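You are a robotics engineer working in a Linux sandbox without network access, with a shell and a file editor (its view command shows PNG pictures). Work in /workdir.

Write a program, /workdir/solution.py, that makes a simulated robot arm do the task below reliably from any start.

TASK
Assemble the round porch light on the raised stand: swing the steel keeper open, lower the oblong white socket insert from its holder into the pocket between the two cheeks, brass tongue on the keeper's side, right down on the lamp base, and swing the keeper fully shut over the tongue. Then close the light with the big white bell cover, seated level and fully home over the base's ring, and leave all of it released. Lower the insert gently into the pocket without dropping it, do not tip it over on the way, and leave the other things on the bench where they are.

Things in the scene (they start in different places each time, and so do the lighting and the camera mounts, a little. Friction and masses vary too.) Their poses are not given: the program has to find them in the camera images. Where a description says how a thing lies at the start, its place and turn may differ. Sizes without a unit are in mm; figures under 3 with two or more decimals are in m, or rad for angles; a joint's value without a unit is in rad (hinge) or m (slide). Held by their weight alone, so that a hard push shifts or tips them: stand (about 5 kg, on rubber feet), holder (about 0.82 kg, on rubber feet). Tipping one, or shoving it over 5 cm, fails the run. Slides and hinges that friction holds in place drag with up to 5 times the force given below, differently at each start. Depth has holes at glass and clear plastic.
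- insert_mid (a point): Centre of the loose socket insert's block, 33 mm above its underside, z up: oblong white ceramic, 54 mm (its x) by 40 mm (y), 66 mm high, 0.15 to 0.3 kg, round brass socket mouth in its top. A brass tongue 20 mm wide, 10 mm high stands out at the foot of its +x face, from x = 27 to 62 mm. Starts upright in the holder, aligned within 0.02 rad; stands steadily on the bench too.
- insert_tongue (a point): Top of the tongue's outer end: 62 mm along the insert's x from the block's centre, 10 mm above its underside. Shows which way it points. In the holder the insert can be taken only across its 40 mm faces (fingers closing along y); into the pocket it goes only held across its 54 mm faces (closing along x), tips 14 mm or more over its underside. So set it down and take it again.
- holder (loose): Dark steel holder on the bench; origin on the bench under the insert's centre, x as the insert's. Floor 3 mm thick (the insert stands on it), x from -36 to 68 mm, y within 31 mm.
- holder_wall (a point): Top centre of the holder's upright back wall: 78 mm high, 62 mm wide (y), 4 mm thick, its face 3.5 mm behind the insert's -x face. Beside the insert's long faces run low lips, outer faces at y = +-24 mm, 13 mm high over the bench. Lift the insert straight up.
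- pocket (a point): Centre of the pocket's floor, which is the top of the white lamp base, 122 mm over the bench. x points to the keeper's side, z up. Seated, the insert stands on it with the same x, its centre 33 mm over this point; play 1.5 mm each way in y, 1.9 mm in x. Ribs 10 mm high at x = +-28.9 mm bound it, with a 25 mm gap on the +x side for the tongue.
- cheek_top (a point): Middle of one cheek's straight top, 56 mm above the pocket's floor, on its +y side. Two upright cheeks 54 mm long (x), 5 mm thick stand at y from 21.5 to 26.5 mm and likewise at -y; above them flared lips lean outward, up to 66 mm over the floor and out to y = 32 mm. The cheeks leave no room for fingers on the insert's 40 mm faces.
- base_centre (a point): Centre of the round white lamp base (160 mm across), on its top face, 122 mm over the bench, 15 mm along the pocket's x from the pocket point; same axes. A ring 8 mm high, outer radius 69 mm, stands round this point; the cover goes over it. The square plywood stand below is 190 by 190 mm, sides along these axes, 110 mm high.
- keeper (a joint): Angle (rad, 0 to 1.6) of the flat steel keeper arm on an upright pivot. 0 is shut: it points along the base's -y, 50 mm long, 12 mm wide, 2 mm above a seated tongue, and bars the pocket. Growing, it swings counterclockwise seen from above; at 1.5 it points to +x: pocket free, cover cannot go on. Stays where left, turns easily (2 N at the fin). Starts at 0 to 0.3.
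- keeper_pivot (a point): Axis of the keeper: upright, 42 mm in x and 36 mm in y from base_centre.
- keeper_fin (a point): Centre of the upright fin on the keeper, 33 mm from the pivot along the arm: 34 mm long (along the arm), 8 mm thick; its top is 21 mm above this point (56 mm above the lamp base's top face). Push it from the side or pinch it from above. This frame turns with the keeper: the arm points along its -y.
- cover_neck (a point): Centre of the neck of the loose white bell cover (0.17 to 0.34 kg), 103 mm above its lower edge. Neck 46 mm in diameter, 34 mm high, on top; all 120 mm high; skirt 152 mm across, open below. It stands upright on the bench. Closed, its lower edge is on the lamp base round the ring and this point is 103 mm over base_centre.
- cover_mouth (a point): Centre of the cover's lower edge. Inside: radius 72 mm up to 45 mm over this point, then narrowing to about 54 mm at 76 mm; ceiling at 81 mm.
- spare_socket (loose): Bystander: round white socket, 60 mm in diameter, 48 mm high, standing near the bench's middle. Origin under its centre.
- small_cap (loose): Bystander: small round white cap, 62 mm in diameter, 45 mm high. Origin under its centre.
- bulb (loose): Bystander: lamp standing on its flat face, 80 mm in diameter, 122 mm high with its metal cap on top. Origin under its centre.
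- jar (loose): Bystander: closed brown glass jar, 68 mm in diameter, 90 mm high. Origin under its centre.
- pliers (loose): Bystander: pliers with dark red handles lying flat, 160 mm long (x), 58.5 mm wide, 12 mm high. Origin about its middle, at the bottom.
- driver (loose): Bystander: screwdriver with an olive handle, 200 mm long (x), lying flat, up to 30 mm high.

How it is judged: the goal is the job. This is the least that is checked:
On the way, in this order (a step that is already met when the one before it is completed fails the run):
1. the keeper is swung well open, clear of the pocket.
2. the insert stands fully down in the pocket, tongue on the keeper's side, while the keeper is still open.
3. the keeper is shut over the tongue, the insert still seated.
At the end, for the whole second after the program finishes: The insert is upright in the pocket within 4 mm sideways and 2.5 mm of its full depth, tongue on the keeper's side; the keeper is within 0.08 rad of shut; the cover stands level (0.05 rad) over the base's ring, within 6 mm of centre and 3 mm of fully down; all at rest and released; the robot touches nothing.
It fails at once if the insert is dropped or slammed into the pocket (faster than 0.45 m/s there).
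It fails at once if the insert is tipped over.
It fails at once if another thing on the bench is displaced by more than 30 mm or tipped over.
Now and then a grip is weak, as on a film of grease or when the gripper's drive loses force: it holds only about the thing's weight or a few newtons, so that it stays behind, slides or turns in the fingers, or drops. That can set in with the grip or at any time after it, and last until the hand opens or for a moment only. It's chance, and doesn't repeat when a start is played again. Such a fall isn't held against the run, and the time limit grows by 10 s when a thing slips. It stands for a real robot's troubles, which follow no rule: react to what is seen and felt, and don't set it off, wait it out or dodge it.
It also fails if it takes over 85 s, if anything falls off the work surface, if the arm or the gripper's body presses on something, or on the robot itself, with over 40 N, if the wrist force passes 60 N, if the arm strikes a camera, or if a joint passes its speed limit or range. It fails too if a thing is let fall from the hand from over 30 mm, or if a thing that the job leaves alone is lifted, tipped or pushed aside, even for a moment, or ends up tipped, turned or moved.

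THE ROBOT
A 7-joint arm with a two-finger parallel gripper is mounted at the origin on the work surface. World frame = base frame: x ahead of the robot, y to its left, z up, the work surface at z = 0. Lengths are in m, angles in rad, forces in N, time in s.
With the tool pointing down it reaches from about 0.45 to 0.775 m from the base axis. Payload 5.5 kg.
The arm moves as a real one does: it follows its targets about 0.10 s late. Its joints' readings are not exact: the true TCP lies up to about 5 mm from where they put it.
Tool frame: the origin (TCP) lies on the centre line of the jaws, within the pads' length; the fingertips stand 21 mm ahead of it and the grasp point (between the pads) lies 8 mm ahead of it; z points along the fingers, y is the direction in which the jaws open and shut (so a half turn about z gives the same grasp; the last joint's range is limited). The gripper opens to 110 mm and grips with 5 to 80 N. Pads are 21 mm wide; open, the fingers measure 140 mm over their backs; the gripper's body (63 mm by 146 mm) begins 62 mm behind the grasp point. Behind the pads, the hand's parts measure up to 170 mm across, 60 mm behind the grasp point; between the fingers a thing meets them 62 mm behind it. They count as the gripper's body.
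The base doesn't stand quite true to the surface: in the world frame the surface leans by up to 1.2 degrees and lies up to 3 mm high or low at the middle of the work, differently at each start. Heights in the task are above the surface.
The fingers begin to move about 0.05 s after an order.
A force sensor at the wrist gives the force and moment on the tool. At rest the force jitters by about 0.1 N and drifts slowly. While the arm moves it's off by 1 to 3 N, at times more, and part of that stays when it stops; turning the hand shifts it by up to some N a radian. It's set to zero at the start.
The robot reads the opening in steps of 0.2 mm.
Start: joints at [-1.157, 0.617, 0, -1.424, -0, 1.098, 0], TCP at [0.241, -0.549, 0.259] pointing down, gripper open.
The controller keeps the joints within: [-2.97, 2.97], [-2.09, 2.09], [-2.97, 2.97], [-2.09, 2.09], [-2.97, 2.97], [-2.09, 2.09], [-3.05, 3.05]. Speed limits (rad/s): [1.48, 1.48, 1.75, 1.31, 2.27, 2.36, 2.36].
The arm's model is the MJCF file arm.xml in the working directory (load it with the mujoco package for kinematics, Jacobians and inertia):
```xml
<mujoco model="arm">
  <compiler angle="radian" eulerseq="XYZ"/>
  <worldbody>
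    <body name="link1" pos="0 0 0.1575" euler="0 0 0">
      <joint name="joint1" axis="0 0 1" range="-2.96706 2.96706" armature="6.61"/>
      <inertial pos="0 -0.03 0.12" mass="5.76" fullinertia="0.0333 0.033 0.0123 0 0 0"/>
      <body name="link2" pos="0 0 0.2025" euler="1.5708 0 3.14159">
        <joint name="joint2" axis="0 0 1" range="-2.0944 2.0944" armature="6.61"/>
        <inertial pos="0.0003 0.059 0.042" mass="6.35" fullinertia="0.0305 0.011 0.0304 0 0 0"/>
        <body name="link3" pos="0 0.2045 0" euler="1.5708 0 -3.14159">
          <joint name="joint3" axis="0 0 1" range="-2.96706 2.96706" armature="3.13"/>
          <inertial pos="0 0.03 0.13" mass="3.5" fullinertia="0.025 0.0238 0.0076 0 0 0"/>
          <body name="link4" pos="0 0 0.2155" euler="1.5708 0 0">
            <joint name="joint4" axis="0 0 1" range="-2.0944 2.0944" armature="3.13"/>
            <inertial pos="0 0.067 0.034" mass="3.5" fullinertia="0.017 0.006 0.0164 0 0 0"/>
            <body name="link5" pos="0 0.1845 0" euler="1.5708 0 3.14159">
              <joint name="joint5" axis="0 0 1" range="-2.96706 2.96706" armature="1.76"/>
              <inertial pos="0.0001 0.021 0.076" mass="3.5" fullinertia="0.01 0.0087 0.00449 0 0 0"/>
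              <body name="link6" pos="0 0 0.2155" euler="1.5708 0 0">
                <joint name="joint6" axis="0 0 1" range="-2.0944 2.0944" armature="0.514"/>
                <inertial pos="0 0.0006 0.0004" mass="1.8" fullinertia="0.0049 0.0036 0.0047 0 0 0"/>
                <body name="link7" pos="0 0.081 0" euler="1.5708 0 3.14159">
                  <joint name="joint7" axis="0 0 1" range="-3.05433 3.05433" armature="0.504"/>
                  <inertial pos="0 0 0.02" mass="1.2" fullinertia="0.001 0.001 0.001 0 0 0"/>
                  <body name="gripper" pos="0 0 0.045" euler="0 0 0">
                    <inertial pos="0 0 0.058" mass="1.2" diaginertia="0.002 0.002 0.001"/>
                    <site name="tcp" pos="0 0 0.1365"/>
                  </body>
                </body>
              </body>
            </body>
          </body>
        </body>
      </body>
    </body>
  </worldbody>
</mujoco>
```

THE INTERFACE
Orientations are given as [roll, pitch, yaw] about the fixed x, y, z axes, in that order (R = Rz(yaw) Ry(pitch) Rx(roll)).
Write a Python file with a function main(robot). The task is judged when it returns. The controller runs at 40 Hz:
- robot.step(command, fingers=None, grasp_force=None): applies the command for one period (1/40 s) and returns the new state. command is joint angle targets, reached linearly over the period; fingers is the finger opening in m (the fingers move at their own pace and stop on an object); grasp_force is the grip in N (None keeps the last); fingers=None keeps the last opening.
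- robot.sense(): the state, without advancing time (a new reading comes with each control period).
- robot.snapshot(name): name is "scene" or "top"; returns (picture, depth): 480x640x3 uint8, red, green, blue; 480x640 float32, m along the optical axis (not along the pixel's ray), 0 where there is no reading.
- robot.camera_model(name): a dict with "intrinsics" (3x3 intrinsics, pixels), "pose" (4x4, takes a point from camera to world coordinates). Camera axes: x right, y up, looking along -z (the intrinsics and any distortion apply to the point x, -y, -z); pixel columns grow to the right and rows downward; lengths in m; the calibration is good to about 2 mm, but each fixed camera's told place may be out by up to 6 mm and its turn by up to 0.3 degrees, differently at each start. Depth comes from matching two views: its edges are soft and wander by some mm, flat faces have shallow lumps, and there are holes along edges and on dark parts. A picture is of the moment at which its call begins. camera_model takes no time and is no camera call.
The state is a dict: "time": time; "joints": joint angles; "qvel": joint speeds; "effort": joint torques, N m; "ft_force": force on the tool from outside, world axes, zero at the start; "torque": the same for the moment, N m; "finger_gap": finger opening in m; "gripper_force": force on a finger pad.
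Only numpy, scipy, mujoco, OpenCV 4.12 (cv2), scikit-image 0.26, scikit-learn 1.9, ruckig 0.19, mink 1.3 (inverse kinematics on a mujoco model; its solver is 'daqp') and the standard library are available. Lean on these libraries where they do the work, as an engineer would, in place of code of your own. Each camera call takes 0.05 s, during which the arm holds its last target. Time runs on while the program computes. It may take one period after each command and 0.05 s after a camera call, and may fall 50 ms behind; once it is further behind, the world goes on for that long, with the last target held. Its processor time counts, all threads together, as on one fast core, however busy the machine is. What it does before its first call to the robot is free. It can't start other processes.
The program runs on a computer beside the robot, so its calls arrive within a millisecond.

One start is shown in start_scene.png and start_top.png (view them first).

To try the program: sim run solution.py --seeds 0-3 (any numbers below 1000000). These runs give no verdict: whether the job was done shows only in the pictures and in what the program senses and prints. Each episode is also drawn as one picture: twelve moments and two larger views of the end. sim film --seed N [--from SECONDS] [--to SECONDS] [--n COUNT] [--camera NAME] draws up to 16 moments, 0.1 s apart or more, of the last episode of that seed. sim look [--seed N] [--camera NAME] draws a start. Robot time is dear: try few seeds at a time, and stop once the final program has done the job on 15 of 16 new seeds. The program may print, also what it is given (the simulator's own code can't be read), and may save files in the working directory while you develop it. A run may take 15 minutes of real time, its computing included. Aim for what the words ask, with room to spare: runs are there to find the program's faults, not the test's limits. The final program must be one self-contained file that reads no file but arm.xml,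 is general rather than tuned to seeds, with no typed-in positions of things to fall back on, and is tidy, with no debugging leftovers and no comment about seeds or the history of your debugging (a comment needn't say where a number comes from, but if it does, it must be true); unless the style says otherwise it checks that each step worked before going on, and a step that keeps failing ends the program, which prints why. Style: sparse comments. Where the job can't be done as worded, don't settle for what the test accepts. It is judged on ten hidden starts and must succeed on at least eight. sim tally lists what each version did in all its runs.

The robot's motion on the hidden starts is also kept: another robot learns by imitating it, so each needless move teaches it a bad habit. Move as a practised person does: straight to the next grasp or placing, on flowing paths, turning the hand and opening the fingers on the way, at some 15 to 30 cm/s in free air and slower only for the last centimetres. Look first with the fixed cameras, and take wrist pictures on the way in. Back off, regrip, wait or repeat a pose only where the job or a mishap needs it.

View /workdir/start_scene.png

View /workdir/start_top.png

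```bash
cd /workdir; ls -la; sim --help; nproc; python -V
```

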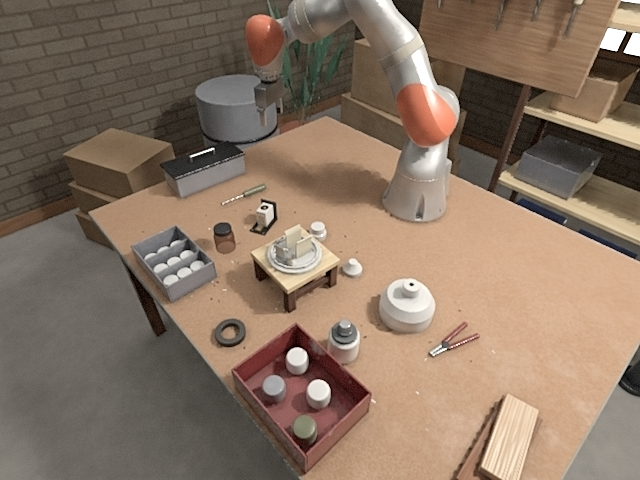

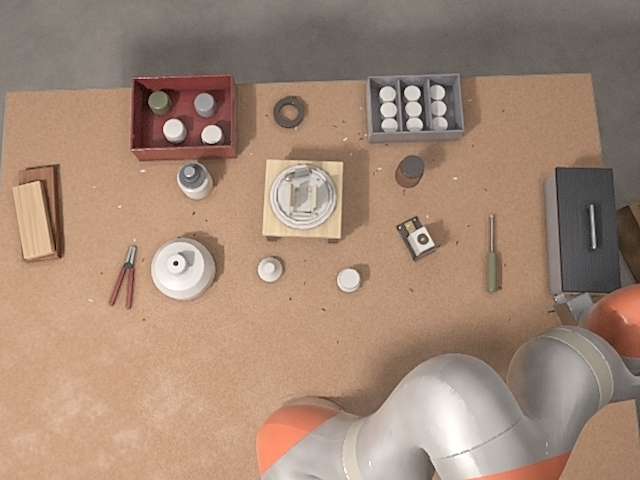

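```text
total 876
drwxr-xr-x  3 agent agent   4096 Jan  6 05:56 .
drwxr-xr-x 23 root  root    4096 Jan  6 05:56 ..
-rw-r--r--  1 agent agent   2241 Jan  1  1970 arm.xml
drwxr-xr-x  2 agent agent   4096 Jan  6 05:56 pics
-rw-r--r--  1 agent agent 453753 Jan  1  1970 start_scene.png
-rw-r--r--  1 agent agent 422317 Jan  1  1970 start_top.png
usage: sim [-h] {run,look,film,tally} ...

positional arguments:
  {run,look,film,tally}

options:
  -h, --help            show this help message and exit
4
Python 3.13.15
```

```bash
cd /workdir; sim run --help; sim look --help; sim film --help; ls pics; mkdir -p data; cat > grab.py <<'E'
import numpy as np, pickle, time, os
def main(robot):
    d={}
    for n in ("top","scene"):
        d[n]=[robot.snapshot(n) for _ in range(3)]
        d[n+"_m"]=robot.camera_model(n)
    d['s']=robot.sense()
    print(d['top_m'],d['scene_m'],d['s'])
    k=len(os.listdir('data'))
    pickle.dump(d,open(f'data/g{time.time_ns()}.pkl','wb'))
E
time sim run grab.py --seeds 0-0; ls data pics
```

```text
usage: sim run [-h] [--seeds SEEDS] [--film] program

positional arguments:
  program

options:
  -h, --help     show this help message and exit
  --seeds SEEDS
  --film
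usage: sim look [-h] [--seed SEED] [--camera CAMERA]

options:
  -h, --help       show this help message and exit
  --seed SEED
  --camera CAMERA
usage: sim film [-h] [--seed SEED] [--from START] [--to STOP] [--n N]
                [--camera CAMERA]

options:
  -h, --help       show this help message and exit
  --seed SEED
  --from START
  --to STOP
  --n N
  --camera CAMERA
seed 0: ran (1.6 s)
  peaks (forces smoothed over 0.04 s; joint_speed as a share of its limit): {'wrist_N': 0.02, 'joint_speed': 0.0}
  printed:
    {'intrinsics': array([[626.11092732,   0.        , 306.91315429],
           [  0.        , 626.11092732, 228.00212189],
           [  0.        ,   0.        ,   1.        ]]), 'pose': array([[ 0.01951479,  0.97650657, -0.21460218,  0.21318454],
           [-0.99978217,  0.0174704 , -0.01141915, -0.02271502],
           [-0.00740169,  0.21477827,  0.97663479,  1.5799345 ],
           [ 0.        ,  0.        ,  0.        ,  1.        ]])} {'intrinsics': array([[400.55964214,   0.        , 313.05887301],
           [  0.        , 400.55964214, 236.93806966],
           [  0.        ,   0.        ,   1.        ]]), 'pose': array([[-0.73302151, -0.45986088,  0.50120598,  1.12635938],
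           [ 0.68003424, -0.5119746 ,  0.52481943,  0.62120984],
           [ 0.0152608 ,  0.72554116,  0.68800954,  0.94392995],
           [ 0.        ,  0.        ,  0.        ,  1.        ]])} {'time': 0.3, 'joints': array([-1.15699159e+00,  6.17305546e-01,  5.41245134e-06, -1.42439879e+00,
           -5.79485324e-06,  1.09829899e+00, -2.59585200e-06]), 'qvel': array([-4.74587359e-04, -5.61243982e-04, -5.28928505e-04,  1.36781398e-04,
           -9.48716660e-05,  1.35313135e-04,  8.03534834e-04]), 'effort': array([-1.38805433e-01, -6.00079674e+01, -5.57982467e-01,  2.48854200e+01,
           -5.72111824e-01, -1.13231169e-01, -6.40967725e-03]), 'ft_force': array([-0.10096016,  0.0148153 , -0.06736455]), 'torque': array([ 0.00211407, -0.00160682,  0.00532946]), 'gripper_force': 0.0, 'finger_gap': 0.110432}
1 run
data:
g1799214988502948243.pkl

pics:

real	0m4.042s
user	0m0.028s
sys	0m0.000s
```

```bash
cd /workdir; sed -i '/print/d' grab.py; sim run grab.py --seeds 1-11 | tail -5; ls data pics . ; cat > v.py <<'E'
import pickle,glob,numpy as np,cv2
D=[pickle.load(open(f,'rb')) for f in sorted(glob.glob('data/g*.pkl'))]
for n in('top','scene'):
    ims=[d[n][0][0][...,::-1] for d in D]
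    cv2.imwrite(f'm_{n}.png',np.vstack([np.hstack(ims[i:i+3]) for i in range(0,12,3)]))
E
python v.py
```

View /workdir/m_top.png

View /workdir/m_scene.png

```text
seed 10: ran (1.6 s)
  peaks (forces smoothed over 0.04 s; joint_speed as a share of its limit): {'wrist_N': 0.04, 'joint_speed': 0.0}
seed 11: ran (1.6 s)
  peaks (forces smoothed over 0.04 s; joint_speed as a share of its limit): {'wrist_N': 0.05, 'joint_speed': 0.0}
11 run
.:
arm.xml
data
grab.py
pics
start_scene.png
start_top.png

data:
g1799214988502948243.pkl
g1799215001428039059.pkl
g1799215001429200933.pkl
g1799215001482006011.pkl
g1799215001521949317.pkl
g1799215006277022354.pkl
g1799215006277812641.pkl
g1799215006297517527.pkl
g1799215006315647565.pkl
g1799215010644119746.pkl
g1799215010656834828.pkl
g1799215010991219215.pkl

pics:
```

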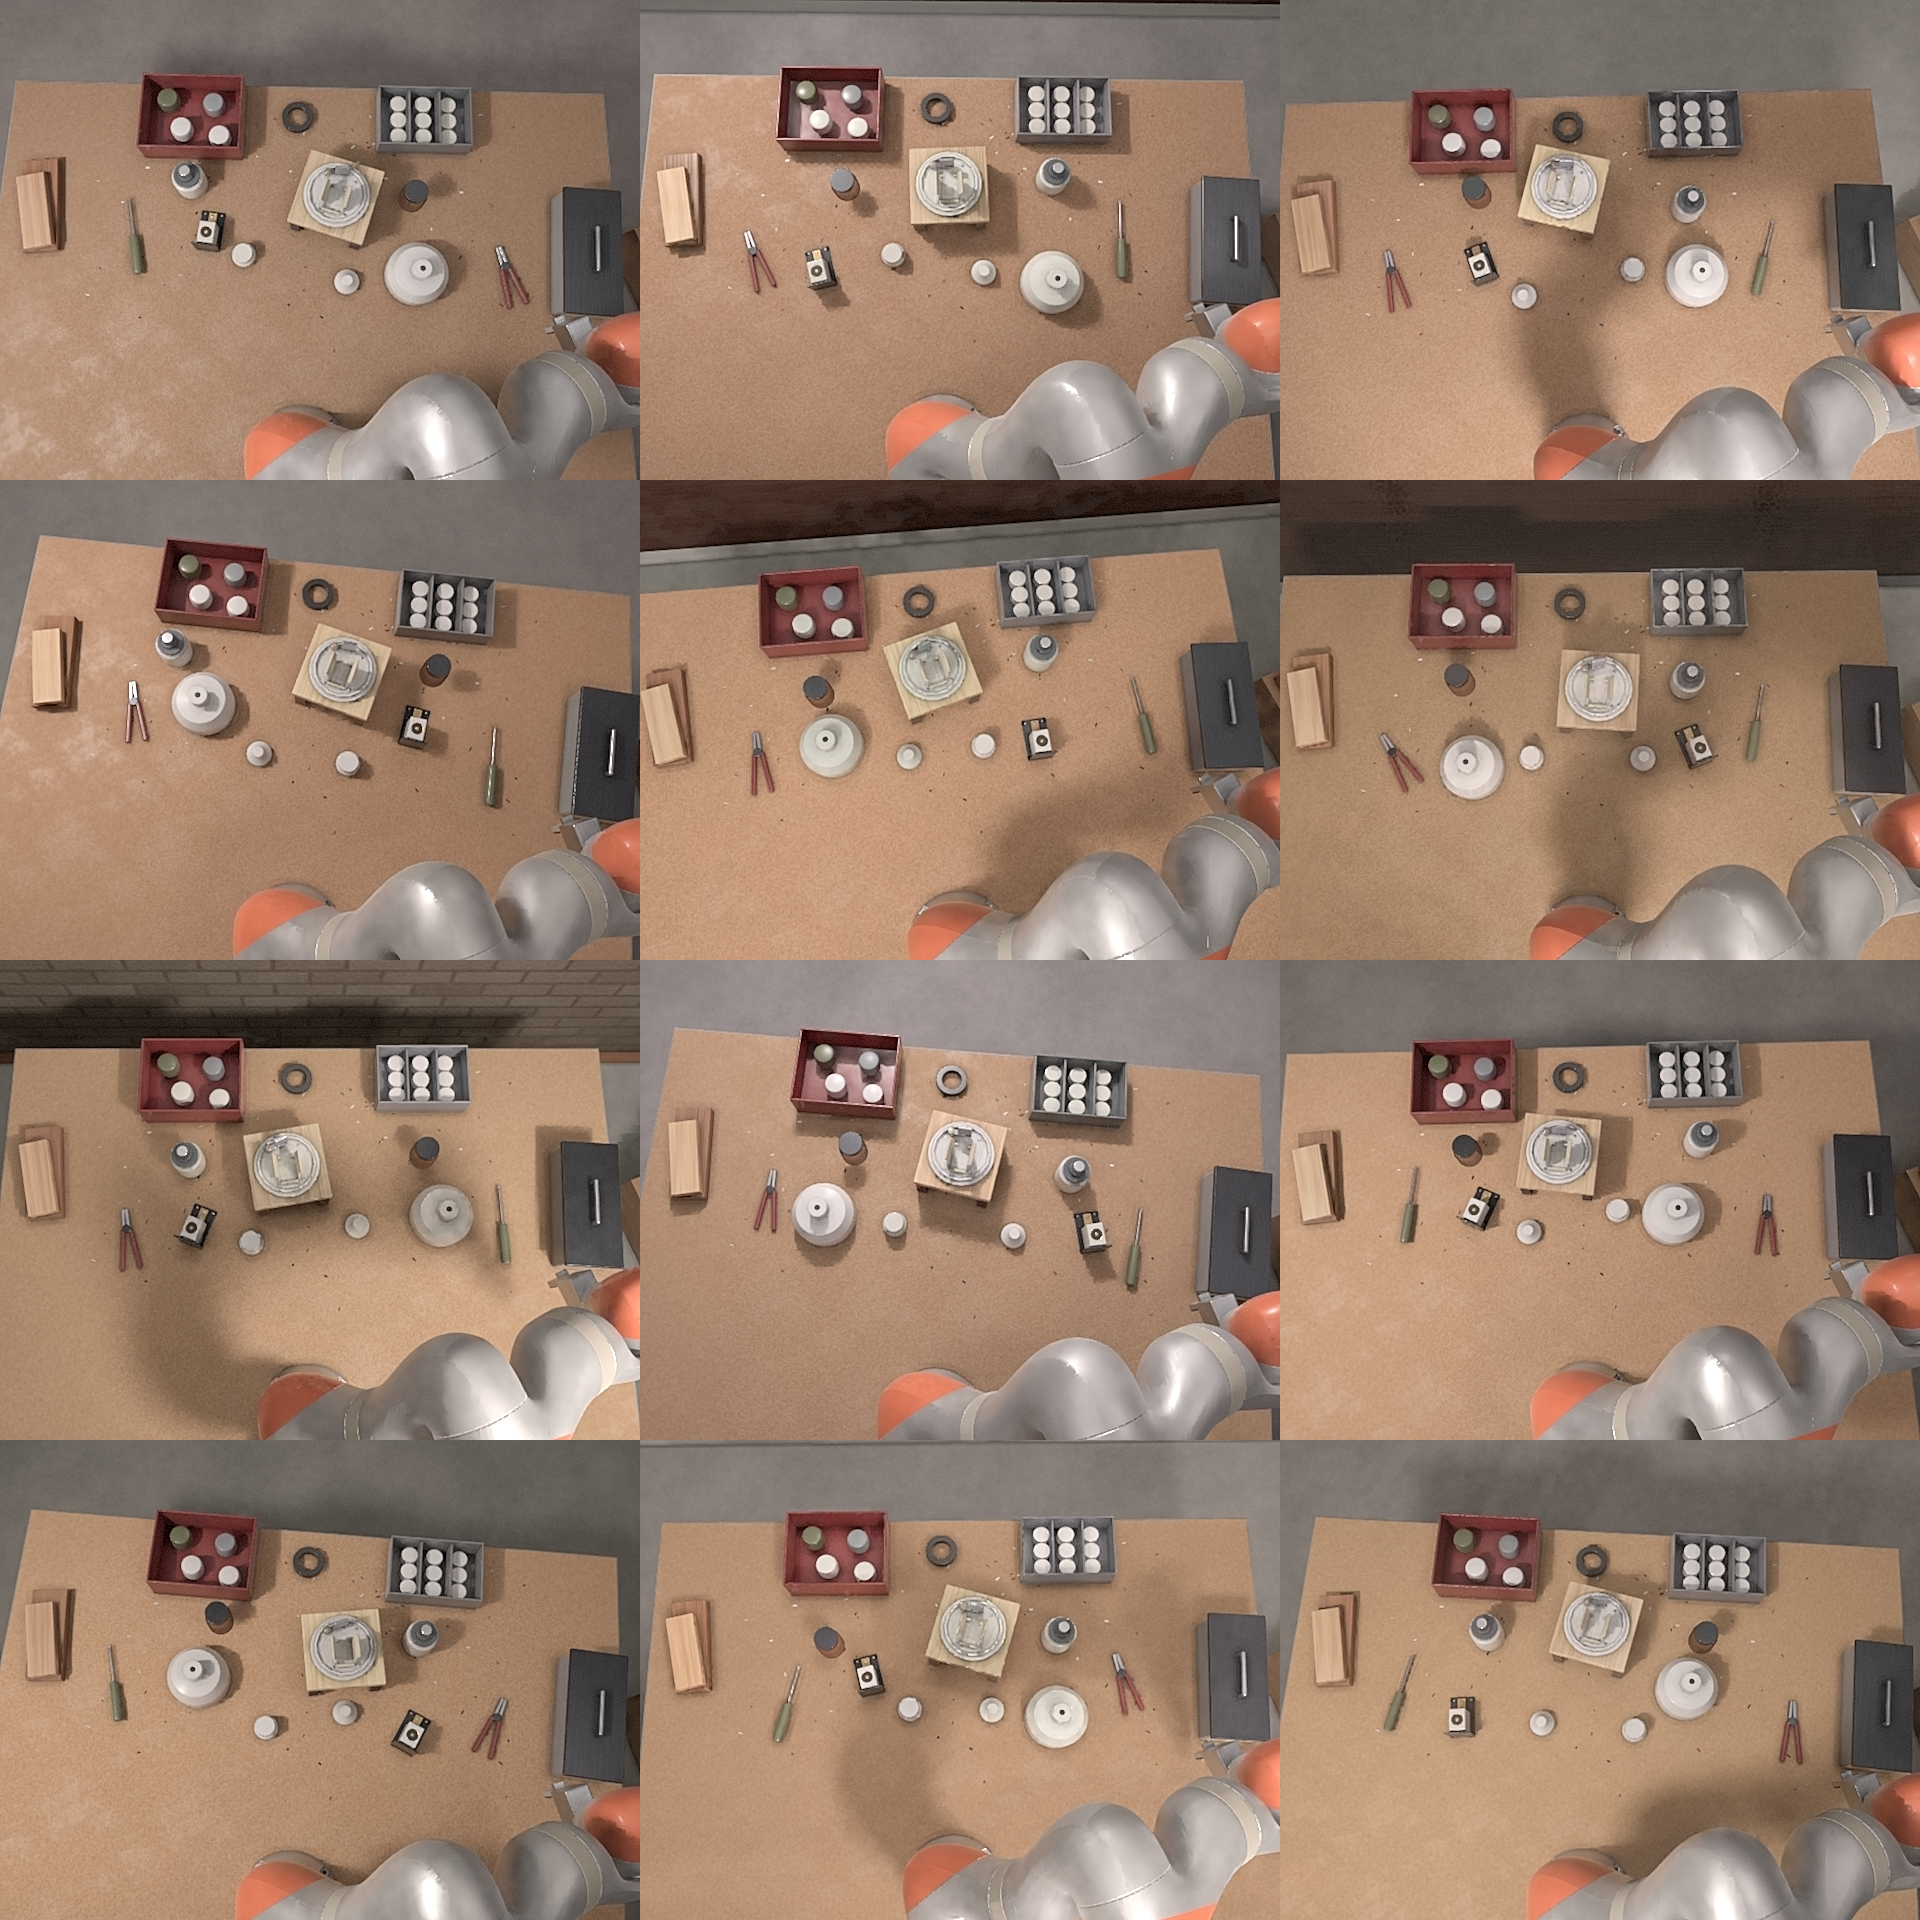

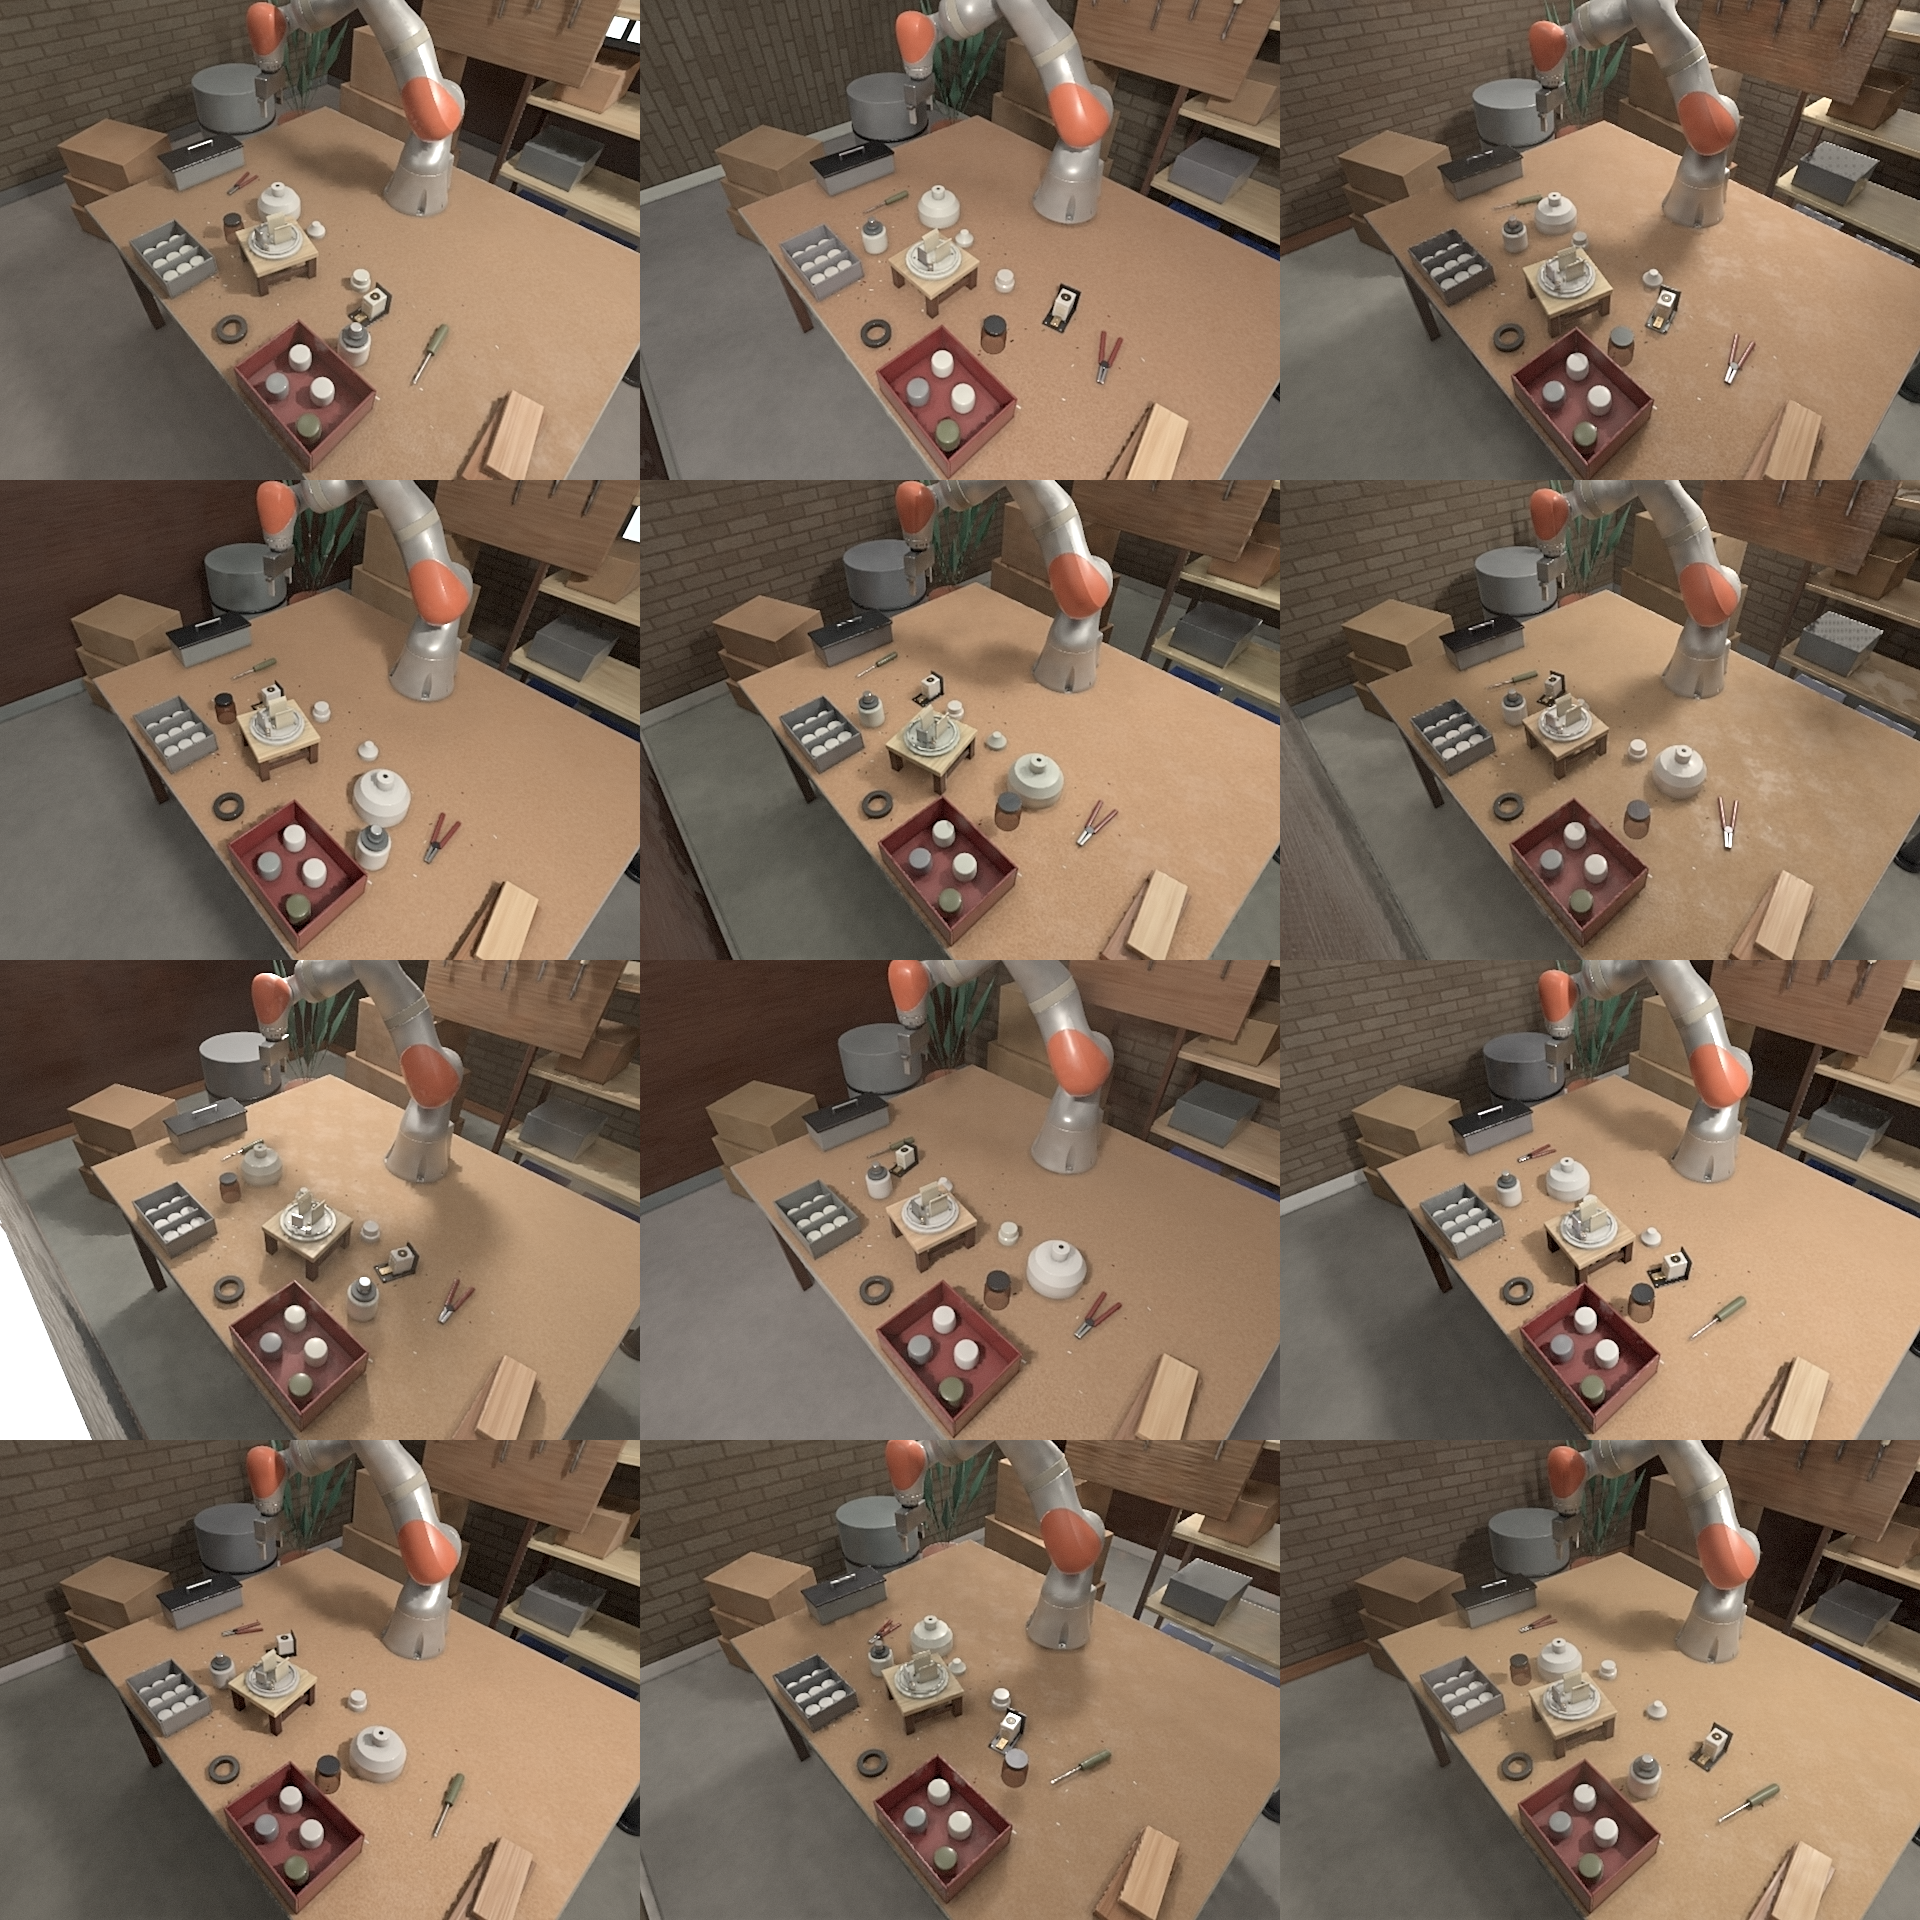

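```bash
cd /workdir; cat > lib0.py <<'E'
import pickle,glob,numpy as np,cv2
D=[pickle.load(open(f,'rb')) for f in sorted(glob.glob('data/g*.pkl'))]
def cloud(dep,m):
    K=m['intrinsics'];T=m['pose'];v,u=np.mgrid[:480,:640]
    p=np.stack([(u-K[0,2])/K[0,0]*dep,-(v-K[1,2])/K[1,1]*dep,-dep],-1)
    return p@T[:3,:3].T+T[:3,3]
E
cat > v2.py <<'E'
from lib0 import *
d=D[1]
rows=[]
for n,box in(('top',(150,130,460,330)),('scene',(200,170,510,370))):
    im,dep=d[n][0];P=cloud(dep,d[n+'_m']);z=P[...,2]
    c=cv2.applyColorMap(np.clip((z+.01)/.21*255,0,255).astype('u1'),cv2.COLORMAP_TURBO);c[dep==0]=0
    x0,y0,x1,y1=box
    rows.append(np.hstack([cv2.resize(a[y0:y1,x0:x1],None,fx=3,fy=3,interpolation=i) for a,i in((im[...,::-1],cv2.INTER_CUBIC),(c,0))]))
    dd=d[n][1][1]-dep;ok=(dep>0)&(d[n][1][1]>0)
    print(n,np.std(dd[y0:y1,x0:x1][ok[y0:y1,x0:x1]]),np.median(abs(dd[y0:y1,x0:x1])),np.std(im.astype(float)-d[n][1][0]))
cv2.imwrite('a.png',np.vstack(rows))
rows=[]
for n in('top','scene'):
  r=[]
  for d in D[:4]:
    im,dep=d[n][0];P=cloud(dep,d[n+'_m']);z=P[...,2]
    ok=(dep>0)&(abs(P[...,0]-.6)<.3)&(abs(P[...,1])<.5)&(abs(z)<.02)
    for i in range(4):
        A=np.c_[P[ok][:,:2]-[.6,0],np.ones(ok.sum())];w=np.linalg.lstsq(A,z[ok],rcond=None)[0]
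        res=z-(P[...,0]-.6)*w[0]-P[...,1]*w[1]-w[2];ok&=abs(res)<.006
    print(n,w,res[ok].std())
    c=cv2.applyColorMap(np.clip((res+.01)/.02*255,0,255).astype('u1'),cv2.COLORMAP_TURBO);r.append(c[:,80:560])
  rows.append(np.hstack(r))
cv2.imwrite('b.png',np.vstack(rows))
E
python v2.py; sim look --seed 1; sim look --seed 1 --camera foo
```

View /workdir/a.png

View /workdir/b.png

```text
top 0.0067437436 0.0043917894 2.8192200872524964
scene 0.0057992437 0.0033586621 2.967581097596308
top [0.00197512 0.01209921 0.00079993] 0.0030991877147232036
top [0.01978662 0.00186295 0.00240443] 0.003150258671776368
top [-0.00778698 -0.00334101 -0.00259327] 0.0030675119585055234
top [0.00907778 0.01588402 0.0052838 ] 0.0030988357883452774
scene [0.00041783 0.01316123 0.01022975] 0.002683308401778441
scene [0.02085695 0.00303164 0.00556223] 0.0027282104460803606
scene [-0.00972356 -0.00444187  0.00348307] 0.002785423517957671
scene [ 0.00603369  0.01634439 -0.0005412 ] 0.0026790364885957655
picture: /workdir/pics/look_1.png
refused: cameras: scene, top
```

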